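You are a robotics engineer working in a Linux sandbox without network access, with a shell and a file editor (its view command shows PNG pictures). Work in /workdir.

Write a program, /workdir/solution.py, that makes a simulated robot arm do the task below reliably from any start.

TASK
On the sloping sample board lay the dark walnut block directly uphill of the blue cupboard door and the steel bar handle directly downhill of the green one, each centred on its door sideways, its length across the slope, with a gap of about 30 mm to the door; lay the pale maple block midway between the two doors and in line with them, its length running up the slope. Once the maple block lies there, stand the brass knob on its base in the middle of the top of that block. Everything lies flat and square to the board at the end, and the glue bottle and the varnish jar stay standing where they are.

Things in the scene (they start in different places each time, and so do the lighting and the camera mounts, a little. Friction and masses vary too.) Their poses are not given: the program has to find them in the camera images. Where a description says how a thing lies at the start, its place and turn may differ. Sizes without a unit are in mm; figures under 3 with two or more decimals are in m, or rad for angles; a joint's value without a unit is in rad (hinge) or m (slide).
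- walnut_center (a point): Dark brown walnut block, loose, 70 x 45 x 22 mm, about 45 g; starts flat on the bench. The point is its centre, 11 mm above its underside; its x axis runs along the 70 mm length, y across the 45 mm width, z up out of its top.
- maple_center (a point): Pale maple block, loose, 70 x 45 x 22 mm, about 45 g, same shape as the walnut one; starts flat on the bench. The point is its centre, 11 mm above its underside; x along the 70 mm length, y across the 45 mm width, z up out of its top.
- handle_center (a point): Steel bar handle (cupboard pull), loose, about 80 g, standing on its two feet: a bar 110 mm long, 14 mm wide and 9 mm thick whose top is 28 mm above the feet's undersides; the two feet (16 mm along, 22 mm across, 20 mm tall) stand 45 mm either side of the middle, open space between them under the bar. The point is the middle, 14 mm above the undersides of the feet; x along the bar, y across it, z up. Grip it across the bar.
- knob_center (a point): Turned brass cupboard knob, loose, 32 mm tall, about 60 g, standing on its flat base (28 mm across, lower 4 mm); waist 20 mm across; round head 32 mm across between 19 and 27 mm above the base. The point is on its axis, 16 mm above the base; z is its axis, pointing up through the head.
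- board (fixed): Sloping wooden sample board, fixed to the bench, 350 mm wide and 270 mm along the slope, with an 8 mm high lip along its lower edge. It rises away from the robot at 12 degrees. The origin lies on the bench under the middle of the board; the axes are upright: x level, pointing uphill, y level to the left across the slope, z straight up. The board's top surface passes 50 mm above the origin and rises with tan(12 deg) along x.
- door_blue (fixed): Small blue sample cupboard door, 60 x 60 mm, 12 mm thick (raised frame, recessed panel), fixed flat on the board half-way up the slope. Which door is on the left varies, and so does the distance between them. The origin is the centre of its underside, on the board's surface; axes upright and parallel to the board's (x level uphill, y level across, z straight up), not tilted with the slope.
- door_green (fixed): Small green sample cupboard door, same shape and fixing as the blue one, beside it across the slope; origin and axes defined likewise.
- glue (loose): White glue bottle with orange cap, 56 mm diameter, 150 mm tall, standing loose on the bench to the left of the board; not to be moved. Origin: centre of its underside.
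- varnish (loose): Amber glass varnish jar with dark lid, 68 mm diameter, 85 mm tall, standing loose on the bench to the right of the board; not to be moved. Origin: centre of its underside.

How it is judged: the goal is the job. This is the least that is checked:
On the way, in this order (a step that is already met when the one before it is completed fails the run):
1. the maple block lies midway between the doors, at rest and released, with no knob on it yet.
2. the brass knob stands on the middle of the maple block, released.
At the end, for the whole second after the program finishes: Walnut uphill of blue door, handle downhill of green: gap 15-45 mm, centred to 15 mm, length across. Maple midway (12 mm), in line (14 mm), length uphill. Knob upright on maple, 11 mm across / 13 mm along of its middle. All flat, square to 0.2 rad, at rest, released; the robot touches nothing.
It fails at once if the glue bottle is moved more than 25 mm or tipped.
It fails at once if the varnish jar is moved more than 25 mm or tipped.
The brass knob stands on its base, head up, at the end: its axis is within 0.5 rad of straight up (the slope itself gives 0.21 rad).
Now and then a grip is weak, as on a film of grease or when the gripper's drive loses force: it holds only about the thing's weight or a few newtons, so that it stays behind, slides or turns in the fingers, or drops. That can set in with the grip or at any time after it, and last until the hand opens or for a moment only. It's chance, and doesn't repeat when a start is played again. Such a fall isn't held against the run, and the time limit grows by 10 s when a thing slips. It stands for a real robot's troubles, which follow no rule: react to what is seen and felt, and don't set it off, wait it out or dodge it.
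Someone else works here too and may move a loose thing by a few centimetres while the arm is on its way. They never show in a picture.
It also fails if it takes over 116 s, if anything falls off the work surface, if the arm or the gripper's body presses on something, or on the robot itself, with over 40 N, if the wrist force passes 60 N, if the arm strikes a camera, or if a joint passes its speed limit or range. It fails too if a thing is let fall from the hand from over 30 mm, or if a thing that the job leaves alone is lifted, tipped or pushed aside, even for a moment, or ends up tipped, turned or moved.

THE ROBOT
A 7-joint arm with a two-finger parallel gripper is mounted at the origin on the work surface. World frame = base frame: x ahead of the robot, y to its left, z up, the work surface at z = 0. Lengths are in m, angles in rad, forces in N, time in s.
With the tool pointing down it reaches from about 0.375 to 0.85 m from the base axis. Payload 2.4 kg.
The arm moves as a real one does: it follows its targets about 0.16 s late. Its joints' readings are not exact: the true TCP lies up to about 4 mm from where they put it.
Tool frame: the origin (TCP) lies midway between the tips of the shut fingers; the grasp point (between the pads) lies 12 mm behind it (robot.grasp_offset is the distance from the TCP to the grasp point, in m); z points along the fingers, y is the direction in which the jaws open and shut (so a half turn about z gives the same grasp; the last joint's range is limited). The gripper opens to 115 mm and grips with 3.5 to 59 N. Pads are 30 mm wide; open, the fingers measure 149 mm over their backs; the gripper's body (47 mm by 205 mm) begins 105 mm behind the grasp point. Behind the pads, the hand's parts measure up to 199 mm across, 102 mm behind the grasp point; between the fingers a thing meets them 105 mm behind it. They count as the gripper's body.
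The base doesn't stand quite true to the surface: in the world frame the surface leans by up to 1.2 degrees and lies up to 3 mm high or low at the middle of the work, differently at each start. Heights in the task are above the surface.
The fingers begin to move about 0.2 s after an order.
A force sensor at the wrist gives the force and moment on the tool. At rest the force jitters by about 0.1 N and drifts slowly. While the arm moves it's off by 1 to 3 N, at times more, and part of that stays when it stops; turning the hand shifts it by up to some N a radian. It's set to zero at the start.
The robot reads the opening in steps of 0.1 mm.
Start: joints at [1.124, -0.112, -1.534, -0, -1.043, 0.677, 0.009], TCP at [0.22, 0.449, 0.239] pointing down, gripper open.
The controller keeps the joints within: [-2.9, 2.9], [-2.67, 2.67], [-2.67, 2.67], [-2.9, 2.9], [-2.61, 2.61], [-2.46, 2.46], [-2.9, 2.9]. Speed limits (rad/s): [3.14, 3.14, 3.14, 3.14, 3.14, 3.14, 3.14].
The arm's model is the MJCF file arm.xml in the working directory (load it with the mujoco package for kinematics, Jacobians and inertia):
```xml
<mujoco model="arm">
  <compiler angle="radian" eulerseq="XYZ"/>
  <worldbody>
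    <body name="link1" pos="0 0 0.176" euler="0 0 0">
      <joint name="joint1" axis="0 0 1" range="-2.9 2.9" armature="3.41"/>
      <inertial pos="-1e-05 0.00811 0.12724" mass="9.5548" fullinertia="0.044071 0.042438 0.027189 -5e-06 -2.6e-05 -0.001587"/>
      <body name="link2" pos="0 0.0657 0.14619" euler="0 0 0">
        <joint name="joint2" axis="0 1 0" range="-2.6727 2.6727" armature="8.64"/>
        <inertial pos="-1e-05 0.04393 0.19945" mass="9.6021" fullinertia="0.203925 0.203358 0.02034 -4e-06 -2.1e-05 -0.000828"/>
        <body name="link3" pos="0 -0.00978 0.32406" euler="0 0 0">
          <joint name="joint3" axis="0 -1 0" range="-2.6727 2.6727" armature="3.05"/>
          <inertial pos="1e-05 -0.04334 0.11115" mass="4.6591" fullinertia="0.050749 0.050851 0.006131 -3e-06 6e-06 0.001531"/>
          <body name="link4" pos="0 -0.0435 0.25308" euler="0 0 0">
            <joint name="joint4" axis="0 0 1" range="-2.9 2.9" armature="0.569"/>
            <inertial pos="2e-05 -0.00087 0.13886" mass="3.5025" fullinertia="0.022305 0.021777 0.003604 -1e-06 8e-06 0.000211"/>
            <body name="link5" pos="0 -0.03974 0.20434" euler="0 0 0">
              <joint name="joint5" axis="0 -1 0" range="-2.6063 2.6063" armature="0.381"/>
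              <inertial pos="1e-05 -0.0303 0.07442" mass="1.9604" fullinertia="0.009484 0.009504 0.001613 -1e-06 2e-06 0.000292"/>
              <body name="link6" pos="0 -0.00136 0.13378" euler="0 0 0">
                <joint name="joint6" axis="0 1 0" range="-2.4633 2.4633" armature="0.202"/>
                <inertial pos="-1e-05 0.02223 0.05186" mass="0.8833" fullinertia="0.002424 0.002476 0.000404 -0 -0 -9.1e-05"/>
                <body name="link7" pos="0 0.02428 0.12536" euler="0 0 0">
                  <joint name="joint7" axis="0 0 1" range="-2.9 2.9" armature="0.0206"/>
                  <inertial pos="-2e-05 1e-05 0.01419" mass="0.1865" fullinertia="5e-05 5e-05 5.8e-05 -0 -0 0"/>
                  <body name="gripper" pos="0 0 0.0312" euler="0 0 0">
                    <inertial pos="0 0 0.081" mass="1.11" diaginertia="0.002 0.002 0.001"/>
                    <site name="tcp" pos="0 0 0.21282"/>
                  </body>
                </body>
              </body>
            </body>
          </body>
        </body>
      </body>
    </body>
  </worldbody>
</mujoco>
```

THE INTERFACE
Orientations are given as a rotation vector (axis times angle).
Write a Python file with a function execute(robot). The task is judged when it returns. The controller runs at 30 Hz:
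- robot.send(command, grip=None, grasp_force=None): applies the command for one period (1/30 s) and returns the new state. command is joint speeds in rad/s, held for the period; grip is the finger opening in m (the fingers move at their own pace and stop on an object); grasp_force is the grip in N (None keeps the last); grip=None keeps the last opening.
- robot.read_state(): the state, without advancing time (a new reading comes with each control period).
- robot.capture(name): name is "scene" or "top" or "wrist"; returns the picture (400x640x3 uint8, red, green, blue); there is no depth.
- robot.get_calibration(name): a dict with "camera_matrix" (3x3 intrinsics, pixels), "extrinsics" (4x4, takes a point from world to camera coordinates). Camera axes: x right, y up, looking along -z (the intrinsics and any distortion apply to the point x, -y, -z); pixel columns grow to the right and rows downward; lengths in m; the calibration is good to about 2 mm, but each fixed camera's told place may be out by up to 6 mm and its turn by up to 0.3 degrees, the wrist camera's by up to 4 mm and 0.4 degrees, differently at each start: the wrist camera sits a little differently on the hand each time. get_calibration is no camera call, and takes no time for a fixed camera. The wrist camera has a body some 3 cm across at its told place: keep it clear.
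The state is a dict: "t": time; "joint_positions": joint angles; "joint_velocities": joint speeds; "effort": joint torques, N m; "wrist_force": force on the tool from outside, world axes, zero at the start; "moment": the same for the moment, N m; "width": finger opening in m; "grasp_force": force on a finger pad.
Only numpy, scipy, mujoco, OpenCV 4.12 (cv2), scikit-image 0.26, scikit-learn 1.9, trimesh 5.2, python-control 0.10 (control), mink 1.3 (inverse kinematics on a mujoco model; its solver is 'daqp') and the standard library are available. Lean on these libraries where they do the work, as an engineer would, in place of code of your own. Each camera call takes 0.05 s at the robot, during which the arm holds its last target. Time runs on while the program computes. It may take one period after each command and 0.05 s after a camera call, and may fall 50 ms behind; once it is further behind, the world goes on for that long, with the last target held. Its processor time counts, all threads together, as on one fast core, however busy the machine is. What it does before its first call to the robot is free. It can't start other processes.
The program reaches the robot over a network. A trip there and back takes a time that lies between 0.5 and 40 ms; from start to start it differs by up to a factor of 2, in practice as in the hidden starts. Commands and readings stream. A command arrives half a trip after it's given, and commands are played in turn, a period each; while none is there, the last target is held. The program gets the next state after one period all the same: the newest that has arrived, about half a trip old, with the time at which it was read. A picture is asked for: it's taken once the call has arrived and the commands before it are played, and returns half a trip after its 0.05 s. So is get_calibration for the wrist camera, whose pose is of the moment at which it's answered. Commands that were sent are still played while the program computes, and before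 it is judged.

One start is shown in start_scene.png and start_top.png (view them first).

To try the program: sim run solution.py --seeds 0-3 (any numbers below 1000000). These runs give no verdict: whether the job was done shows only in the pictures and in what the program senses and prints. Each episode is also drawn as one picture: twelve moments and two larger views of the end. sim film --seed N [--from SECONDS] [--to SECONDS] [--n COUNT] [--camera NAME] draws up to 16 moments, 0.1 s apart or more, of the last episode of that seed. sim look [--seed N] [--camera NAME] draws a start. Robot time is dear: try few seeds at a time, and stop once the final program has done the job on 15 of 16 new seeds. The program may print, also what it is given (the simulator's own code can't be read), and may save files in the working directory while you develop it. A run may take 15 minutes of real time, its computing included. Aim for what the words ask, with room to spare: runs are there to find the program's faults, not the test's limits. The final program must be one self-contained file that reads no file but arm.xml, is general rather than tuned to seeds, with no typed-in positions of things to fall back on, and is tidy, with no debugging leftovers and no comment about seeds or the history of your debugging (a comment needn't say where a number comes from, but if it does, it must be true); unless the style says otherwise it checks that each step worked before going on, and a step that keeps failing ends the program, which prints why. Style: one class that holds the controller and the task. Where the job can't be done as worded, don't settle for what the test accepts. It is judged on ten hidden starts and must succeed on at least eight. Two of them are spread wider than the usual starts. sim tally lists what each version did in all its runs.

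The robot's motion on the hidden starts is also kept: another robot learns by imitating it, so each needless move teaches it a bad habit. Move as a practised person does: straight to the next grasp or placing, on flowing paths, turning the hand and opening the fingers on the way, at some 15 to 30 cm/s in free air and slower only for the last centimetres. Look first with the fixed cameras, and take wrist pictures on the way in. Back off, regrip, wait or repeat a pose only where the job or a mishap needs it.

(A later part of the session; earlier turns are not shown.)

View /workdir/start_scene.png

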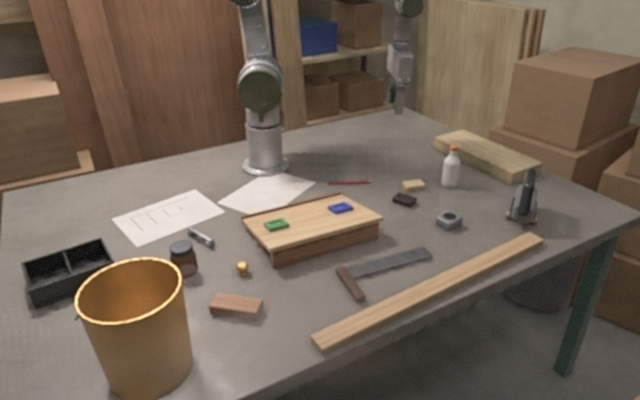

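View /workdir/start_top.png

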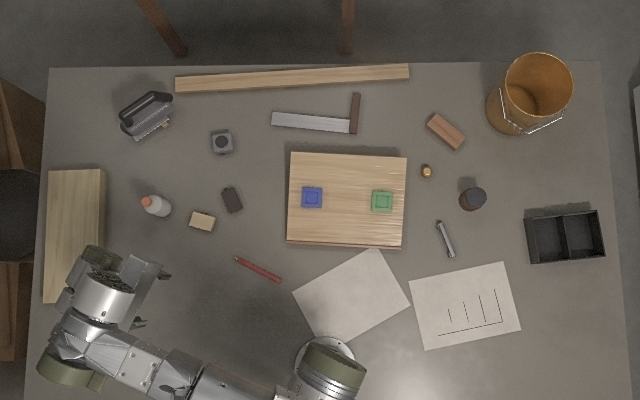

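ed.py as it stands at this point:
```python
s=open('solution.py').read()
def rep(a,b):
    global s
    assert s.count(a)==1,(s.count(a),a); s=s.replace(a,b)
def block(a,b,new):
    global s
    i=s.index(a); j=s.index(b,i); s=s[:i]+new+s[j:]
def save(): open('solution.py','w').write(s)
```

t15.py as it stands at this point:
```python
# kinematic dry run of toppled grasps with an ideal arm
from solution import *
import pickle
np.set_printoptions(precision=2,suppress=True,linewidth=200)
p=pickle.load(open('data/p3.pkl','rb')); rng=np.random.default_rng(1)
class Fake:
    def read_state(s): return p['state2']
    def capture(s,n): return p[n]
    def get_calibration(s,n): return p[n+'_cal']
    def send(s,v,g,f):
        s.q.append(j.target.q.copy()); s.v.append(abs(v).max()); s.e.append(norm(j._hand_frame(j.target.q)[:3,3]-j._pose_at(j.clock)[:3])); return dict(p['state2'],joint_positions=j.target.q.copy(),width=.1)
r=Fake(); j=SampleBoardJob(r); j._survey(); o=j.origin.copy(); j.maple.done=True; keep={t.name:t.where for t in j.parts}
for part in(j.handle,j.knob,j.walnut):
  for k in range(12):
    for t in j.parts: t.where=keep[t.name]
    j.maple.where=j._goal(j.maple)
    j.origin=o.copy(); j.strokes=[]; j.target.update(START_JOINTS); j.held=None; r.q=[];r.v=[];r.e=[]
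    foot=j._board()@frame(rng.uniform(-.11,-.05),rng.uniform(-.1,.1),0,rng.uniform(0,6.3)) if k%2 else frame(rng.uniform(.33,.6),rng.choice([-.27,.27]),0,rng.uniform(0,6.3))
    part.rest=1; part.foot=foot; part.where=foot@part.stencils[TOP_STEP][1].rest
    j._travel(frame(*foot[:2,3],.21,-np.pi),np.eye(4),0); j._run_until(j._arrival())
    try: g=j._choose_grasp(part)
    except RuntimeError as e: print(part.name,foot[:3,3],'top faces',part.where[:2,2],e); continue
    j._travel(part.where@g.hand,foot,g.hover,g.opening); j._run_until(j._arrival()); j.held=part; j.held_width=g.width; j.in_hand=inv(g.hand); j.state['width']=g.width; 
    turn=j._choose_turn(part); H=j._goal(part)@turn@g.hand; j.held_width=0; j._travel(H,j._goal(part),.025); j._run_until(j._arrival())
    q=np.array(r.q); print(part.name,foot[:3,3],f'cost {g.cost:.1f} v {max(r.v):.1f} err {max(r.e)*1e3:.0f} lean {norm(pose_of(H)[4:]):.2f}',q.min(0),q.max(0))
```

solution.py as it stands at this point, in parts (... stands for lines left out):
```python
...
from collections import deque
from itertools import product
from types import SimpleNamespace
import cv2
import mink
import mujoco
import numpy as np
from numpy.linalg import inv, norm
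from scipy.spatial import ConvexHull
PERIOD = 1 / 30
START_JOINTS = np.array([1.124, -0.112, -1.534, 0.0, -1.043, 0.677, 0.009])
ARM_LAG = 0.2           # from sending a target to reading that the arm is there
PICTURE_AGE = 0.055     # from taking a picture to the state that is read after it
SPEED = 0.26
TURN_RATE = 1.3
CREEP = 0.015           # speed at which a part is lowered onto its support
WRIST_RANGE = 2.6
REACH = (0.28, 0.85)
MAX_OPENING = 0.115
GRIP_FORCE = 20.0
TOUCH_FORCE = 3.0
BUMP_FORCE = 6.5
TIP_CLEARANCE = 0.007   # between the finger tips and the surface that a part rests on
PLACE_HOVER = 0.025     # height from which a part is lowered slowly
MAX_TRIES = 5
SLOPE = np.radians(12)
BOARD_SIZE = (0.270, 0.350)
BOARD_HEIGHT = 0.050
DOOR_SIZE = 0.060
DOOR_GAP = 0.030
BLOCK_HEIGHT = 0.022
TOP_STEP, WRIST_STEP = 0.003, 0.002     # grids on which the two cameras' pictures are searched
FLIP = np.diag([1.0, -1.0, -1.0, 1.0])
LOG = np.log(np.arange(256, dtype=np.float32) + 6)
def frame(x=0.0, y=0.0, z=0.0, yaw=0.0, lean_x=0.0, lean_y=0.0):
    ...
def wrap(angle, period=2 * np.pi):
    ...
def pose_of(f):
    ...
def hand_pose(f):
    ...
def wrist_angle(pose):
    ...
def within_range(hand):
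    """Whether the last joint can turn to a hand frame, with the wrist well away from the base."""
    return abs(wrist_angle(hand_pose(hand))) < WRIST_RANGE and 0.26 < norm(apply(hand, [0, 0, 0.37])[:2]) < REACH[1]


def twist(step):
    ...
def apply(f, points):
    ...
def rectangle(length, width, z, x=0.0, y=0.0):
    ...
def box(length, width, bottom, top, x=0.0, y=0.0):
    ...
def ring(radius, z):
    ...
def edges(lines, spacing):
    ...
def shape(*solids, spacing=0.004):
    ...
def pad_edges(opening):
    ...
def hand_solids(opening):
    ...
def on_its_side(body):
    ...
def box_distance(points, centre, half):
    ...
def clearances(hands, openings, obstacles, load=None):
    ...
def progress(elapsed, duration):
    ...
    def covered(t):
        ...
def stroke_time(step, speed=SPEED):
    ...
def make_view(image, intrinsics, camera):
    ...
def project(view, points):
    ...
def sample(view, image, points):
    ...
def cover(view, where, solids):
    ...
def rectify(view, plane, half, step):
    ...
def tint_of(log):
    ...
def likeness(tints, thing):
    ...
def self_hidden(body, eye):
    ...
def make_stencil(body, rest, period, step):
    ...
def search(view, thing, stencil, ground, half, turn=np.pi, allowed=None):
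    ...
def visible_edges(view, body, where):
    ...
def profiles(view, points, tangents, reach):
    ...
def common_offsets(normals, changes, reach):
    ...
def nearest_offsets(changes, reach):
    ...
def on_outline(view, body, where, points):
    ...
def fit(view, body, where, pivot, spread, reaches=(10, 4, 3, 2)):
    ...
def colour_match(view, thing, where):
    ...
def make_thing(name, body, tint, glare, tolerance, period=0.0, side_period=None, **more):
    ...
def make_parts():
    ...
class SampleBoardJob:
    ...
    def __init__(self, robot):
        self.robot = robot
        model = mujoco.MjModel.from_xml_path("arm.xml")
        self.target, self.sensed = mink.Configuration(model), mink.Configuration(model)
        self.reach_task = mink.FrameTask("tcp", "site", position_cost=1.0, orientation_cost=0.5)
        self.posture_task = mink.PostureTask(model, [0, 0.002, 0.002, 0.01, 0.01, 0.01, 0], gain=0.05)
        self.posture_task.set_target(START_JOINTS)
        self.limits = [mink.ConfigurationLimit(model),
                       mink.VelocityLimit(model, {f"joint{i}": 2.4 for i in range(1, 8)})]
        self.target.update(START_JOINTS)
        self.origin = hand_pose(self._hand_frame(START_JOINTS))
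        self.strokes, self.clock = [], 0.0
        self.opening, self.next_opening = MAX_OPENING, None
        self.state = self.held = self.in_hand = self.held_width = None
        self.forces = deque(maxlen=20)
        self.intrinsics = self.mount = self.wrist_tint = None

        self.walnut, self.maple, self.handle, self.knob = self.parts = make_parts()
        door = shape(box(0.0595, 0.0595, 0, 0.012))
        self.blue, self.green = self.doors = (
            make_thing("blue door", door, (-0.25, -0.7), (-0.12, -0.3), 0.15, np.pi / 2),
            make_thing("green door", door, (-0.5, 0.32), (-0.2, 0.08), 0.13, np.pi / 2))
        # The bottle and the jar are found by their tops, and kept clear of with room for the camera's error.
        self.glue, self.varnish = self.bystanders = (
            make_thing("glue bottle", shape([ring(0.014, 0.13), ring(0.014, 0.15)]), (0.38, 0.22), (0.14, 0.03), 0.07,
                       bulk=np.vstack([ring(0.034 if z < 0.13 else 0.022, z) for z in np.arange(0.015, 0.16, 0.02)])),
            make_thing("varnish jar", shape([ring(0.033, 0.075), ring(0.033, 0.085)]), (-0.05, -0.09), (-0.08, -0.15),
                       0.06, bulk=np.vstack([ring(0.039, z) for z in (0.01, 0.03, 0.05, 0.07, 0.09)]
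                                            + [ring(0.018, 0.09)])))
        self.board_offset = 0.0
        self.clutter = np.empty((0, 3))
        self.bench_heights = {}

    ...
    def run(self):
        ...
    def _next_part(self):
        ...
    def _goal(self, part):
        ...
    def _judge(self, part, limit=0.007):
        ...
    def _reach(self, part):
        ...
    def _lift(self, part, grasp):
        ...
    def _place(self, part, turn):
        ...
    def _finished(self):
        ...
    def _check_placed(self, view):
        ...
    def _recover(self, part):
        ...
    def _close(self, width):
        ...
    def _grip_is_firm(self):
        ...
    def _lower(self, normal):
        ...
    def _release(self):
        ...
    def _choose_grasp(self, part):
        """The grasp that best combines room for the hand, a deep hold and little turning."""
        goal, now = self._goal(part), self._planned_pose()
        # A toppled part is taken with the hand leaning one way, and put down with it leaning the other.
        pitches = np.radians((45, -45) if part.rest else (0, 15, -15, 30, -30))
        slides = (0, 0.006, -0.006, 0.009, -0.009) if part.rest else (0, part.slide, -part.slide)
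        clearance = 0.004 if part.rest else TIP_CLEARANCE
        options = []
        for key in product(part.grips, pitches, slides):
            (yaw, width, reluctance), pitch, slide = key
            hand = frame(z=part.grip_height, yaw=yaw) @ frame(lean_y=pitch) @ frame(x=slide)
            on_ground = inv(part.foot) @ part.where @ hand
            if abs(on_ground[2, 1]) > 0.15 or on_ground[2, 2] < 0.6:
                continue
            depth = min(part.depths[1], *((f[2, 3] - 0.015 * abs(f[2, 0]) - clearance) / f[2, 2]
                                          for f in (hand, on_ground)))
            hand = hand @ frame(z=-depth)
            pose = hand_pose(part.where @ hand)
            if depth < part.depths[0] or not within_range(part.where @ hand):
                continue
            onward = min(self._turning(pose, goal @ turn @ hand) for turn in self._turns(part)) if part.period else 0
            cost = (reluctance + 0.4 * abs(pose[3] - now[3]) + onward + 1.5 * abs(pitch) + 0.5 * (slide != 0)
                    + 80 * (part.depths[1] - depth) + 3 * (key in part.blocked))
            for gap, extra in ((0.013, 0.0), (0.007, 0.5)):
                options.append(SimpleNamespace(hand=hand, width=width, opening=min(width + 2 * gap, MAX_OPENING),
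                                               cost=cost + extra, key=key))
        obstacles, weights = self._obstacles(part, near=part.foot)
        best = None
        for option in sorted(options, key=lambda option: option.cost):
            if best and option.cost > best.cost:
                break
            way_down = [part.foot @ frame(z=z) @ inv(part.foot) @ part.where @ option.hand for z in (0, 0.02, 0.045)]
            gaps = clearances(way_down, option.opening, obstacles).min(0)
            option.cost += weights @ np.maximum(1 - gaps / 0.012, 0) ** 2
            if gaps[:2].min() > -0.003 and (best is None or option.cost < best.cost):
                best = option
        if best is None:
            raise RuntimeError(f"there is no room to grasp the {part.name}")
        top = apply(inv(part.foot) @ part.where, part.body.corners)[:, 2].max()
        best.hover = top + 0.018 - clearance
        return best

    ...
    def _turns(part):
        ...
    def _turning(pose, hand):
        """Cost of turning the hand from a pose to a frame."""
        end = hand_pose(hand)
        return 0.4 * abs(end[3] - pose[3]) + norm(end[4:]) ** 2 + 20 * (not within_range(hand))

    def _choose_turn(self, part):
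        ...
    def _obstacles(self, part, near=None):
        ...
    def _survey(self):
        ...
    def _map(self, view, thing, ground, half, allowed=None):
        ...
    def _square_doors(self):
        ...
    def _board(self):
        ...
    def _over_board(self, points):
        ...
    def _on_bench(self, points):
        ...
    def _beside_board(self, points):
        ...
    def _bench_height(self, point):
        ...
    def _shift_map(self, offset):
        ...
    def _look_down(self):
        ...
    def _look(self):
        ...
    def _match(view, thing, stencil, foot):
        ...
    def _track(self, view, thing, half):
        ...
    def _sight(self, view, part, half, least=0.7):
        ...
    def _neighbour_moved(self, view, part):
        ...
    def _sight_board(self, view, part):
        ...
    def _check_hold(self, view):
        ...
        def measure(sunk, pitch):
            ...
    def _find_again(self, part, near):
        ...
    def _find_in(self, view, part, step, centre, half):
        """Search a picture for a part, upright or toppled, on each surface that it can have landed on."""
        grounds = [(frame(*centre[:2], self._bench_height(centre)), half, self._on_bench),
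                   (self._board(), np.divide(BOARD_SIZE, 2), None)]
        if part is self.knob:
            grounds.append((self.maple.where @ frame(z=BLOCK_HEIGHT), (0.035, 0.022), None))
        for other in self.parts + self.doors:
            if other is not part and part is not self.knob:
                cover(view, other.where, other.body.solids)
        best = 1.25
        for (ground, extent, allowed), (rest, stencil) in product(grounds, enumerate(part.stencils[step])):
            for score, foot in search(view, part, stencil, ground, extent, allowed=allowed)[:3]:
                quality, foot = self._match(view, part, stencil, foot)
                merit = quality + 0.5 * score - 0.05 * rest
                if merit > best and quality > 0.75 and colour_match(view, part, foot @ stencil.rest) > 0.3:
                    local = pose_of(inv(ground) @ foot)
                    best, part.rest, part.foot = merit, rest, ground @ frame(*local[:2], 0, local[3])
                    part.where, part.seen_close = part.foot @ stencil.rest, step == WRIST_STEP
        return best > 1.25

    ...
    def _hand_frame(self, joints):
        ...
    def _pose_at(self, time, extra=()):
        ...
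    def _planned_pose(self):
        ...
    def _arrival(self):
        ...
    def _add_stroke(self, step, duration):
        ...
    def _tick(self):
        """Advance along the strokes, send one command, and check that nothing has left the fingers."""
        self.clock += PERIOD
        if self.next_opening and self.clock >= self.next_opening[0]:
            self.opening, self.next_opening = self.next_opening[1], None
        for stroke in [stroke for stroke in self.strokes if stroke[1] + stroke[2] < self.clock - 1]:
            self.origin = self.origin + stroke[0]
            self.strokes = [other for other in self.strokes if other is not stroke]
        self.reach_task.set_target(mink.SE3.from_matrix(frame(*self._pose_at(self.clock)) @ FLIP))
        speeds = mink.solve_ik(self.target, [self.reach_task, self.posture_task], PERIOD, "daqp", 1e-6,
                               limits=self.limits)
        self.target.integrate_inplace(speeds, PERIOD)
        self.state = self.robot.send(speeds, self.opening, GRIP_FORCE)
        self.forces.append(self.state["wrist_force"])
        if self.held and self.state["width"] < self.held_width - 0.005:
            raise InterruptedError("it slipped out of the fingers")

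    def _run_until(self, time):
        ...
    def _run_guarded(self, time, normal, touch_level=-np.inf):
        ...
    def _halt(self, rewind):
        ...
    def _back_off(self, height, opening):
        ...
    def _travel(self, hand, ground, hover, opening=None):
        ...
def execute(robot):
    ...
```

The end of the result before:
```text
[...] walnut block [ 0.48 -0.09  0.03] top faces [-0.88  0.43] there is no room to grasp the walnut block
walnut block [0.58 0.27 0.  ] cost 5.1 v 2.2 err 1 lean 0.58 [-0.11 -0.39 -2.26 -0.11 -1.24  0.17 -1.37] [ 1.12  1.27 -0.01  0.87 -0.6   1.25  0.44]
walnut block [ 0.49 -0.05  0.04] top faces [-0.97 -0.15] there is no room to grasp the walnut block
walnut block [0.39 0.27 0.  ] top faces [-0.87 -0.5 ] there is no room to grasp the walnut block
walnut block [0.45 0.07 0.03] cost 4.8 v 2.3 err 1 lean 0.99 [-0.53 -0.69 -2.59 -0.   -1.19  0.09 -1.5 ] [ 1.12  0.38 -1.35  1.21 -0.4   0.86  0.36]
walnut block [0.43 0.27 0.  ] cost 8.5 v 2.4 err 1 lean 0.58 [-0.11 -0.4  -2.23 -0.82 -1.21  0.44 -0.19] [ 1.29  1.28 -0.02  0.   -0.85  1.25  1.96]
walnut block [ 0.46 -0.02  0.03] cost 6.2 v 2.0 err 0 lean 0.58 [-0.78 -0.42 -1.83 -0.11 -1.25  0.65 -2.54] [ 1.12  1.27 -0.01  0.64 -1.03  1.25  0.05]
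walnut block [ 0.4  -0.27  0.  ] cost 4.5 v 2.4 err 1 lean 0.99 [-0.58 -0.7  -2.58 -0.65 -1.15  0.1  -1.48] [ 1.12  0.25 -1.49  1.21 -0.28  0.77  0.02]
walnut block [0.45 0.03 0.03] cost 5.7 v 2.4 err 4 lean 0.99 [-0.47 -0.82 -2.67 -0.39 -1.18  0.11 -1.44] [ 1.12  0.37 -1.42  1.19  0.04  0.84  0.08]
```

```bash
cd /workdir; python - <<'E'
from ed import *
rep('''        self.target, self.sensed =''','''        model.jnt_range[:] = np.outer(JOINT_RANGE, (-1, 1))
        self.target, self.sensed =''')
rep("WRIST_RANGE = 2.6\n","JOINT_RANGE = (2.8, 2.4, 2.4, 2.8, 2.4, 2.3, 2.85)      # kept inside the arm's own\nWRIST_RANGE = 2.65\n")
rep("and 0.26 < norm","and 0.28 < norm")
block("            onward = min(","            cost = (rel",'''            onward = min(self._turning(pose, goal @ turn @ hand) for turn in self._turns(part)) if part.period else 0
            if onward == np.inf:
                continue
''')
rep("norm(end[4:]) ** 2 + 20 * (not within_range(hand))","norm(end[4:]) ** 2 if within_range(hand) else np.inf")
rep('''                    part.where, part.seen_close = part.foot @ stencil.rest''','''                    if stencil.period == np.pi and (part.foot @ stencil.rest)[:2, 2] @ part.foot[:2, 3] < 0:
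                        part.foot = part.foot @ frame(yaw=np.pi)    # of two like faces, the far one is its top
                    part.where, part.seen_close = part.foot @ stencil.rest''')
rep("if stencil.period == np.pi and (part","if rest and stencil.period == np.pi and (part")
rep('''        self.target.integrate_inplace(speeds, PERIOD)
''','''        self.target.integrate_inplace(speeds, PERIOD)
        if norm(self.reach_task.compute_error(self.target)[:3]) > 0.02:
            raise RuntimeError("the arm cannot follow the planned path")
''')
save()
E
sed -i 's/    j._travel(part.where@g.hand,foot,g.hover,g.opening); j._run_until(j._arrival());/    j._travel(part.where@g.hand,foot,g.hover,g.opening); j._run_until(j._arrival());/' t15.py; OMP_NUM_THREADS=1 python t15.py 2>&1 | cut -c1-170; cat solution.py devtail.py droptail.py > drop.py; sim run drop.py --seeds 20-23
```

```text
handle [0.47 0.27 0.  ] cost 14.1 v 1.5 err 0 lean 0.58 [ 0.07 -0.13 -1.53 -0.   -1.19  0.65 -2.4 ] [ 1.12  0.73 -1.04  0.55 -1.01  0.89  0.53]
handle [ 0.5  -0.03  0.04] cost 14.2 v 1.6 err 0 lean 0.58 [-0.05 -0.36 -1.68 -0.54 -1.2   0.65 -0.07] [ 1.12  0.66 -1.04  0.09 -1.02  0.89  2.6 ]
handle [0.55 0.27 0.  ] top faces [0.53 0.85] there is no room to grasp the handle
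handle [ 0.48 -0.09  0.03] top faces [-0.98 -0.06] there is no room to grasp the handle
handle [0.48 0.27 0.  ] cost 16.7 v 2.4 err 10 lean 0.58 [ 0.16 -0.81 -2.4  -1.25 -2.24 -1.28  0.01] [ 1.15  0.85 -0.7   0.1  -0.72  0.71  1.9 ]
handle [ 0.46 -0.    0.03] cost 21.6 v 1.5 err 0 lean 0.58 [-0.36 -0.4  -1.71 -0.   -1.2   0.65 -2.83] [ 1.12  0.66 -1.04  0.34 -1.02  0.89  0.16]
handle [ 0.44 -0.27  0.  ] top faces [ 0.96 -0.29] there is no room to grasp the handle
handle [0.46 0.05 0.03] top faces [0.95 0.22] there is no room to grasp the handle
handle [ 0.46 -0.27  0.  ] cost 14.1 v 1.8 err 0 lean 0.58 [-1.01 -0.57 -1.83 -0.   -1.17  0.64 -2.37] [ 1.12  0.66 -1.04  0.57 -1.01  0.86  0.15]
handle [0.49 0.01 0.04] top faces [0.96 0.2 ] there is no room to grasp the handle
handle [0.37 0.27 0.  ] cost 14.6 v 2.0 err 0 lean 0.58 [-0.22 -0.69 -2.4  -0.   -1.19  0.28 -1.94] [ 1.12  0.67 -1.04  0.83 -0.92  0.85  0.64]
handle [ 0.48 -0.07  0.03] top faces [-0.71  0.69] there is no room to grasp the handle
knob [ 0.54 -0.27  0.  ] cost 9.1 v 1.8 err 0 lean 0.60 [-0.99 -0.47 -1.76 -0.22 -1.2   0.63 -2.15] [ 1.12  0.76 -0.85  0.69 -1.    0.91  0.01]
knob [0.45 0.01 0.03] cost 6.8 v 1.8 err 1 lean 0.81 [-0.63 -0.41 -1.87 -0.57 -1.11  0.53 -2.41] [ 1.12  0.27 -1.49  0.71 -0.93  0.75  0.06]
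knob [0.35 0.27 0.  ] cost 5.4 v 2.2 err 1 lean 0.60 [-0.16 -0.35 -2.04 -0.67 -1.21  0.55  0.01] [ 1.41  0.78 -0.82  0.21 -0.95  0.93  2.26]
knob [0.49 0.02 0.04] cost 8.4 v 2.1 err 1 lean 0.94 [-0.8  -0.46 -2.37 -0.02 -1.22  0.41 -2.09] [ 1.12  0.62 -1.04  1.02 -0.84  0.92  0.06]
knob [0.56 0.27 0.  ] cost 4.6 v 1.9 err 1 lean 0.81 [-0.63 -0.11 -1.77 -0.59 -1.16  0.49  0.01] [ 1.12  0.94 -0.77  0.71 -0.88  0.9   2.31]
knob [ 0.49 -0.06  0.04] top faces [-0.87 -0.46] there is no room to grasp the knob
knob [0.51 0.27 0.  ] cost 2.5 v 2.4 err 1 lean 0.60 [ 0.19 -0.71 -2.4  -0.92 -1.27 -0.49 -0.26] [ 1.12  0.78 -0.81  0.   -0.64  0.87  1.36]
knob [0.45 0.07 0.03] cost 2.5 v 1.7 err 0 lean 0.81 [-0.08 -0.35 -1.73 -0.73 -1.2   0.59  0.01] [ 1.12  0.46 -1.28  0.23 -0.98  0.87  2.42]
knob [ 0.35 -0.27  0.  ] cost 2.7 v 2.1 err 1 lean 0.60 [-1.38 -0.75 -1.98 -0.22 -1.2   0.56 -2.25] [ 1.12  0.76 -0.85  0.66 -0.95  0.91  0.02]
knob [0.5  0.   0.04] cost 5.2 v 2.1 err 1 lean 0.94 [-0.8  -0.46 -2.37 -0.09 -1.22  0.41 -2.09] [ 1.12  0.62 -1.05  1.02 -0.84  0.92  0.04]
knob [0.33 0.27 0.  ] cost 4.9 v 2.1 err 1 lean 0.60 [-0.16 -0.4  -2.08 -0.66 -1.21  0.55  0.01] [ 1.45  0.78 -0.82  0.21 -0.95  0.93  2.27]
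knob [0.49 0.07 0.04] cost 2.5 v 2.3 err 1 lean 0.94 [-0.8  -0.49 -2.37 -0.05 -1.22  0.41 -2.09] [ 1.12  0.61 -1.06  1.02 -0.83  0.92  0.16]
walnut block [0.39 0.27 0.  ] top faces [-0.94 -0.35] there is no room to grasp the walnut block
walnut block [ 0.5  -0.06  0.04] cost 4.4 v 2.1 err 0 lean 0.58 [-0.12 -0.39 -1.88 -0.7  -1.25  0.6  -0.19] [ 1.12  1.26 -0.01  0.   -0.99  1.26  2.43]
walnut block [0.57 0.27 0.  ] top faces [0.46 0.89] there is no room to grasp the walnut block
walnut block [ 0.48 -0.09  0.03] top faces [-0.88  0.43] there is no room to grasp the walnut block
walnut block [0.58 0.27 0.  ] cost 5.1 v 2.2 err 1 lean 0.58 [-0.11 -0.39 -2.26 -0.11 -1.24  0.17 -1.37] [ 1.12  1.27 -0.01  0.87 -0.6   1.25  0.44]
walnut block [ 0.49 -0.05  0.04] top faces [-0.97 -0.15] there is no room to grasp the walnut block
walnut block [0.39 0.27 0.  ] top faces [-0.87 -0.5 ] there is no room to grasp the walnut block
walnut block [0.45 0.07 0.03] cost 4.8 v 2.4 err 9 lean 0.99 [-0.81 -0.65 -2.4  -0.   -1.5  -0.82 -2.12] [ 1.12  0.38 -1.35  1.57 -0.6   0.86  0.36]
walnut block [0.43 0.27 0.  ] cost 8.5 v 2.4 err 1 lean 0.58 [-0.11 -0.4  -2.23 -0.82 -1.21  0.44 -0.19] [ 1.29  1.28 -0.02  0.   -0.85  1.25  1.96]
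walnut block [ 0.46 -0.02  0.03] cost 6.2 v 2.0 err 0 lean 0.58 [-0.78 -0.42 -1.83 -0.11 -1.25  0.65 -2.54] [ 1.12  1.27 -0.01  0.64 -1.03  1.25  0.05]
walnut block [ 0.4  -0.27  0.  ] cost 4.5 v 2.4 err 8 lean 0.99 [-0.77 -0.67 -2.4  -0.65 -1.28 -0.64 -1.95] [ 1.12  0.25 -1.49  1.47 -0.56  0.77  0.02]
walnut block [0.45 0.03 0.03] cost 5.7 v 2.4 err 18 lean 0.99 [-0.81 -0.71 -2.4  -0.39 -1.48 -0.81 -2.11] [ 1.12  0.37 -1.42  1.56 -0.61  0.84  0.08]
seed 20: ran (76.78 s, 4.1 s of it while the program computed)
  peaks (forces smoothed over 0.04 s; joint_speed as a share of its limit): {'wrist_N': 16.21, 'joint_speed': 0.52}; upsets: ['maple was moved 26 mm at 1.4 s']
  printed:
       grasp maple block [3.142 0.045 0.   ] pitch 0.00 slide 0 open 0.071 cost 0.48
       grasp maple block [3.142 0.045 0.   ] pitch 0.00 slide 0 open 0.071 cost 0.11
       TEST DROP maple block at 4.5 [0.337 0.372 0.03 ]
    5.0 s, maple block: it slipped out of the fingers
       grasp maple block [3.142 0.045 0.   ] pitch 0.00 slide 0 open 0.071 cost 0.09
    13.8 s, maple block: put down 0.7 mm, -1.2 mm and 0.00 rad from its place
       grasp handle [3.142 0.014 0.   ] pitch 0.00 slide 0 open 0.040 cost 0.67
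    18.2 s, handle: it slipped out of the fingers
       found handle rest 0 [ 0.388 -0.366  0.002  0.499 -0.     0.   ] close True
       grasp handle [3.142 0.014 0.   ] pitch 0.00 slide 0 open 0.040 cost 0.51
       TEST DROP handle at 25.0 [ 0.388 -0.366  0.011]
    25.3 s, handle: the grip is weak, taking it afresh
    29.8 s, handle: put down 0.7 mm, -0.5 mm and 0.00 rad from its place
       grasp walnut block [3.142 0.045 0.   ] pitch 0.26 slide 0 open 0.071 cost 1.42
       TEST DROP walnut block at 35.4 [0.537 0.26  0.134]
    36.0 s, walnut block: it slipped out of the fingers
       found walnut block rest 0 [ 0.563  0.178  0.001  0.318 -0.     0.   ] close True
       grasp walnut block [3.142 0.045 0.   ] pitch 0.00 slide 0 open 0.071 cost 1.43
    45.7 s, walnut block: put down 0.1 mm, -1.3 mm and 0.01 rad from its place
       grasp knob [4.712 0.031 0.   ] pitch 0.00 slide 0 open 0.057 cost 0.00
       TEST DROP knob at 50.6 [ 0.567 -0.327  0.109]
    51.2 s, knob: it slipped out of the fingers
       found knob rest 0 [ 0.655 -0.304  0.001 -0.    -0.     0.   ] close False
       grasp knob [4.32  0.031 0.   ] pitch 0.00 slide 0 open 0.057 cost 0.03
    62.7 s, knob: not where it was last seen
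       found knob rest 1 [ 6.590e-01 -3.060e-01  1.000e-03 -1.868e+00 -0.000e+00  0.000e+00] close True
       grasp knob [4.712 0.031 0.   ] pitch -0.79 slide -0.006 open 0.057 cost 4.26
    74.1 s, knob: put down -2.5 mm, 0.8 mm and 0.00 rad from its place
    75.4 s: all four parts are in place
    log f1de
seed 21: ran (23.07 s, 3.16 s of it while the program computed)
  peaks (forces smoothed over 0.04 s; joint_speed as a share of its limit): {'wrist_N': 6.71, 'joint_speed': 0.55}
  printed:
       grasp handle [3.142 0.014 0.   ] pitch 0.00 slide 0 open 0.040 cost 1.11
       TEST DROP handle at 5.4 [0.5   0.317 0.048]
    5.9 s, handle: it slipped out of the fingers
       found handle rest 1 [ 0.532  0.37  -0.002 -0.462 -0.     0.   ] close True
       grasp handle [-1.571  0.11   9.   ] pitch -0.79 slide -0.009 open 0.115 cost 12.81
    15.0 s, handle: it has slid -1 mm and turned 0.51 rad in the fingers
    17.5 s, handle: not seen lying where it was put down
       found handle rest 1 [ 0.369 -0.107  0.025  1.441 -0.027 -0.208] close True
    STOPPED there is no room to grasp the handle
    log 4edf
seed 22: ran (46.53 s, 4.97 s of it while the program computed)
  peaks (forces smoothed over 0.04 s; joint_speed as a share of its limit): {'wrist_N': 17.13, 'joint_speed': 0.46}
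  printed:
       grasp maple block [0.    0.045 0.   ] pitch 0.00 slide 0 open 0.071 cost 0.76
       TEST DROP maple block at 5.3 [0.442 0.305 0.04 ]
    5.9 s, maple block: it slipped out of the fingers
       grasp maple block [0.    0.045 0.   ] pitch 0.00 slide 0 open 0.071 cost 0.16
    14.0 s, maple block: put down -0.1 mm, -0.1 mm and 0.00 rad from its place
       grasp handle [3.142 0.014 0.   ] pitch 0.00 slide 0 open 0.040 cost 0.67
       TEST DROP handle at 19.2 [0.489 0.116 0.1  ]
    19.8 s, handle: it slipped out of the fingers
       found handle rest 1 [ 0.494  0.092  0.049  0.217  0.01  -0.209] close False
       grasp handle [-1.571  0.11   9.   ] pitch -0.79 slide -0.009 open 0.115 cost 12.74
       grasp handle [-1.571  0.11   9.   ] pitch -0.79 slide -0.009 open 0.115 cost 12.58
    25.7 s, handle: not where it was last seen
       found handle rest 1 [ 0.397  0.118  0.029  1.283  0.01  -0.209] close True
       grasp handle [-1.571  0.11   9.   ] pitch -0.79 slide -0.009 open 0.115 cost 13.87
    36.2 s, handle: it has slid 0 mm and turned -0.56 rad in the fingers
    37.1 s, handle: it has slid -3 mm and turned 0.50 rad in the fingers
    38.2 s, handle: it has slid 1 mm and turned 0.27 rad in the fingers
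    39.0 s, handle: it has slid 0 mm and turned 0.26 rad in the fingers
    41.3 s, handle: not seen lying where it was put down
       found handle rest 1 [ 3.600e-01 -8.300e-02 -1.000e-03  1.715e+00 -0.000e+00  0.000e+00] close True
    STOPPED there is no room to grasp the handle
    log 811d
seed 23: ran (62.48 s, 2.85 s of it while the program computed)
  peaks (forces smoothed over 0.04 s; joint_speed as a share of its limit): {'wrist_N': 14.69, 'joint_speed': 0.67}; upsets: ['maple was moved 27 mm at 17.8 s']
  printed:
       grasp handle [3.142 0.014 0.   ] pitch 0.00 slide 0 open 0.040 cost 0.23
       TEST DROP handle at 6.0 [0.451 0.26  0.099]
    6.6 s, handle: it slipped out of the fingers
       found handle rest 0 [ 0.46   0.248  0.     2.735 -0.     0.   ] close True
       grasp handle [0.    0.014 0.   ] pitch 0.00 slide 0 open 0.040 cost 0.62
    16.3 s, handle: put down -0.9 mm, 0.4 mm and -0.01 rad from its place
       grasp walnut block [0.    0.045 0.   ] pitch 0.00 slide 0 open 0.071 cost 1.21
       TEST DROP walnut block at 20.9 [ 0.439 -0.329  0.052]
    21.4 s, walnut block: it slipped out of the fingers
       grasp walnut block [0.    0.045 0.   ] pitch 0.00 slide 0 open 0.071 cost 0.87
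    29.6 s, walnut block: put down 0.8 mm, -0.3 mm and 0.00 rad from its place
       grasp maple block [0.    0.045 0.   ] pitch 0.00 slide 0 open 0.071 cost 0.67
       grasp maple block [0.    0.045 0.   ] pitch 0.00 slide 0 open 0.071 cost 0.46
       TEST DROP maple block at 33.8 [ 0.584 -0.268  0.113]
    34.4 s, maple block: it slipped out of the fingers
       found maple block rest 0 [ 0.52  -0.241  0.005  2.197 -0.     0.   ] close True
       grasp maple block [0.    0.045 0.   ] pitch 0.00 slide -0.01 open 0.071 cost 1.07
    44.1 s, maple block: put down 2.3 mm, 0.4 mm and 0.00 rad from its place
       grasp knob [2.356 0.031 0.   ] pitch 0.00 slide 0 open 0.057 cost 0.27
       TEST DROP knob at 48.9 [0.526 0.351 0.087]
    49.4 s, knob: it slipped out of the fingers
       found knob rest 1 [ 0.63   0.341  0.002 -1.39  -0.     0.   ] close True
       grasp knob [4.712 0.031 0.   ] pitch -0.79 slide -0.006 open 0.057 cost 2.81
    59.9 s, knob: put down 2.8 mm, 0.8 mm and 0.00 rad from its place
    61.2 s: all four parts are in place
    log db4b
seed 20 drawn, picture: /workdir/pics/film_32_20.png
seed 21 drawn, picture: /workdir/pics/film_32_21.png
seed 22 drawn, picture: /workdir/pics/film_32_22.png
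seed 23 drawn, picture: /workdir/pics/film_32_23.png
4 run
```

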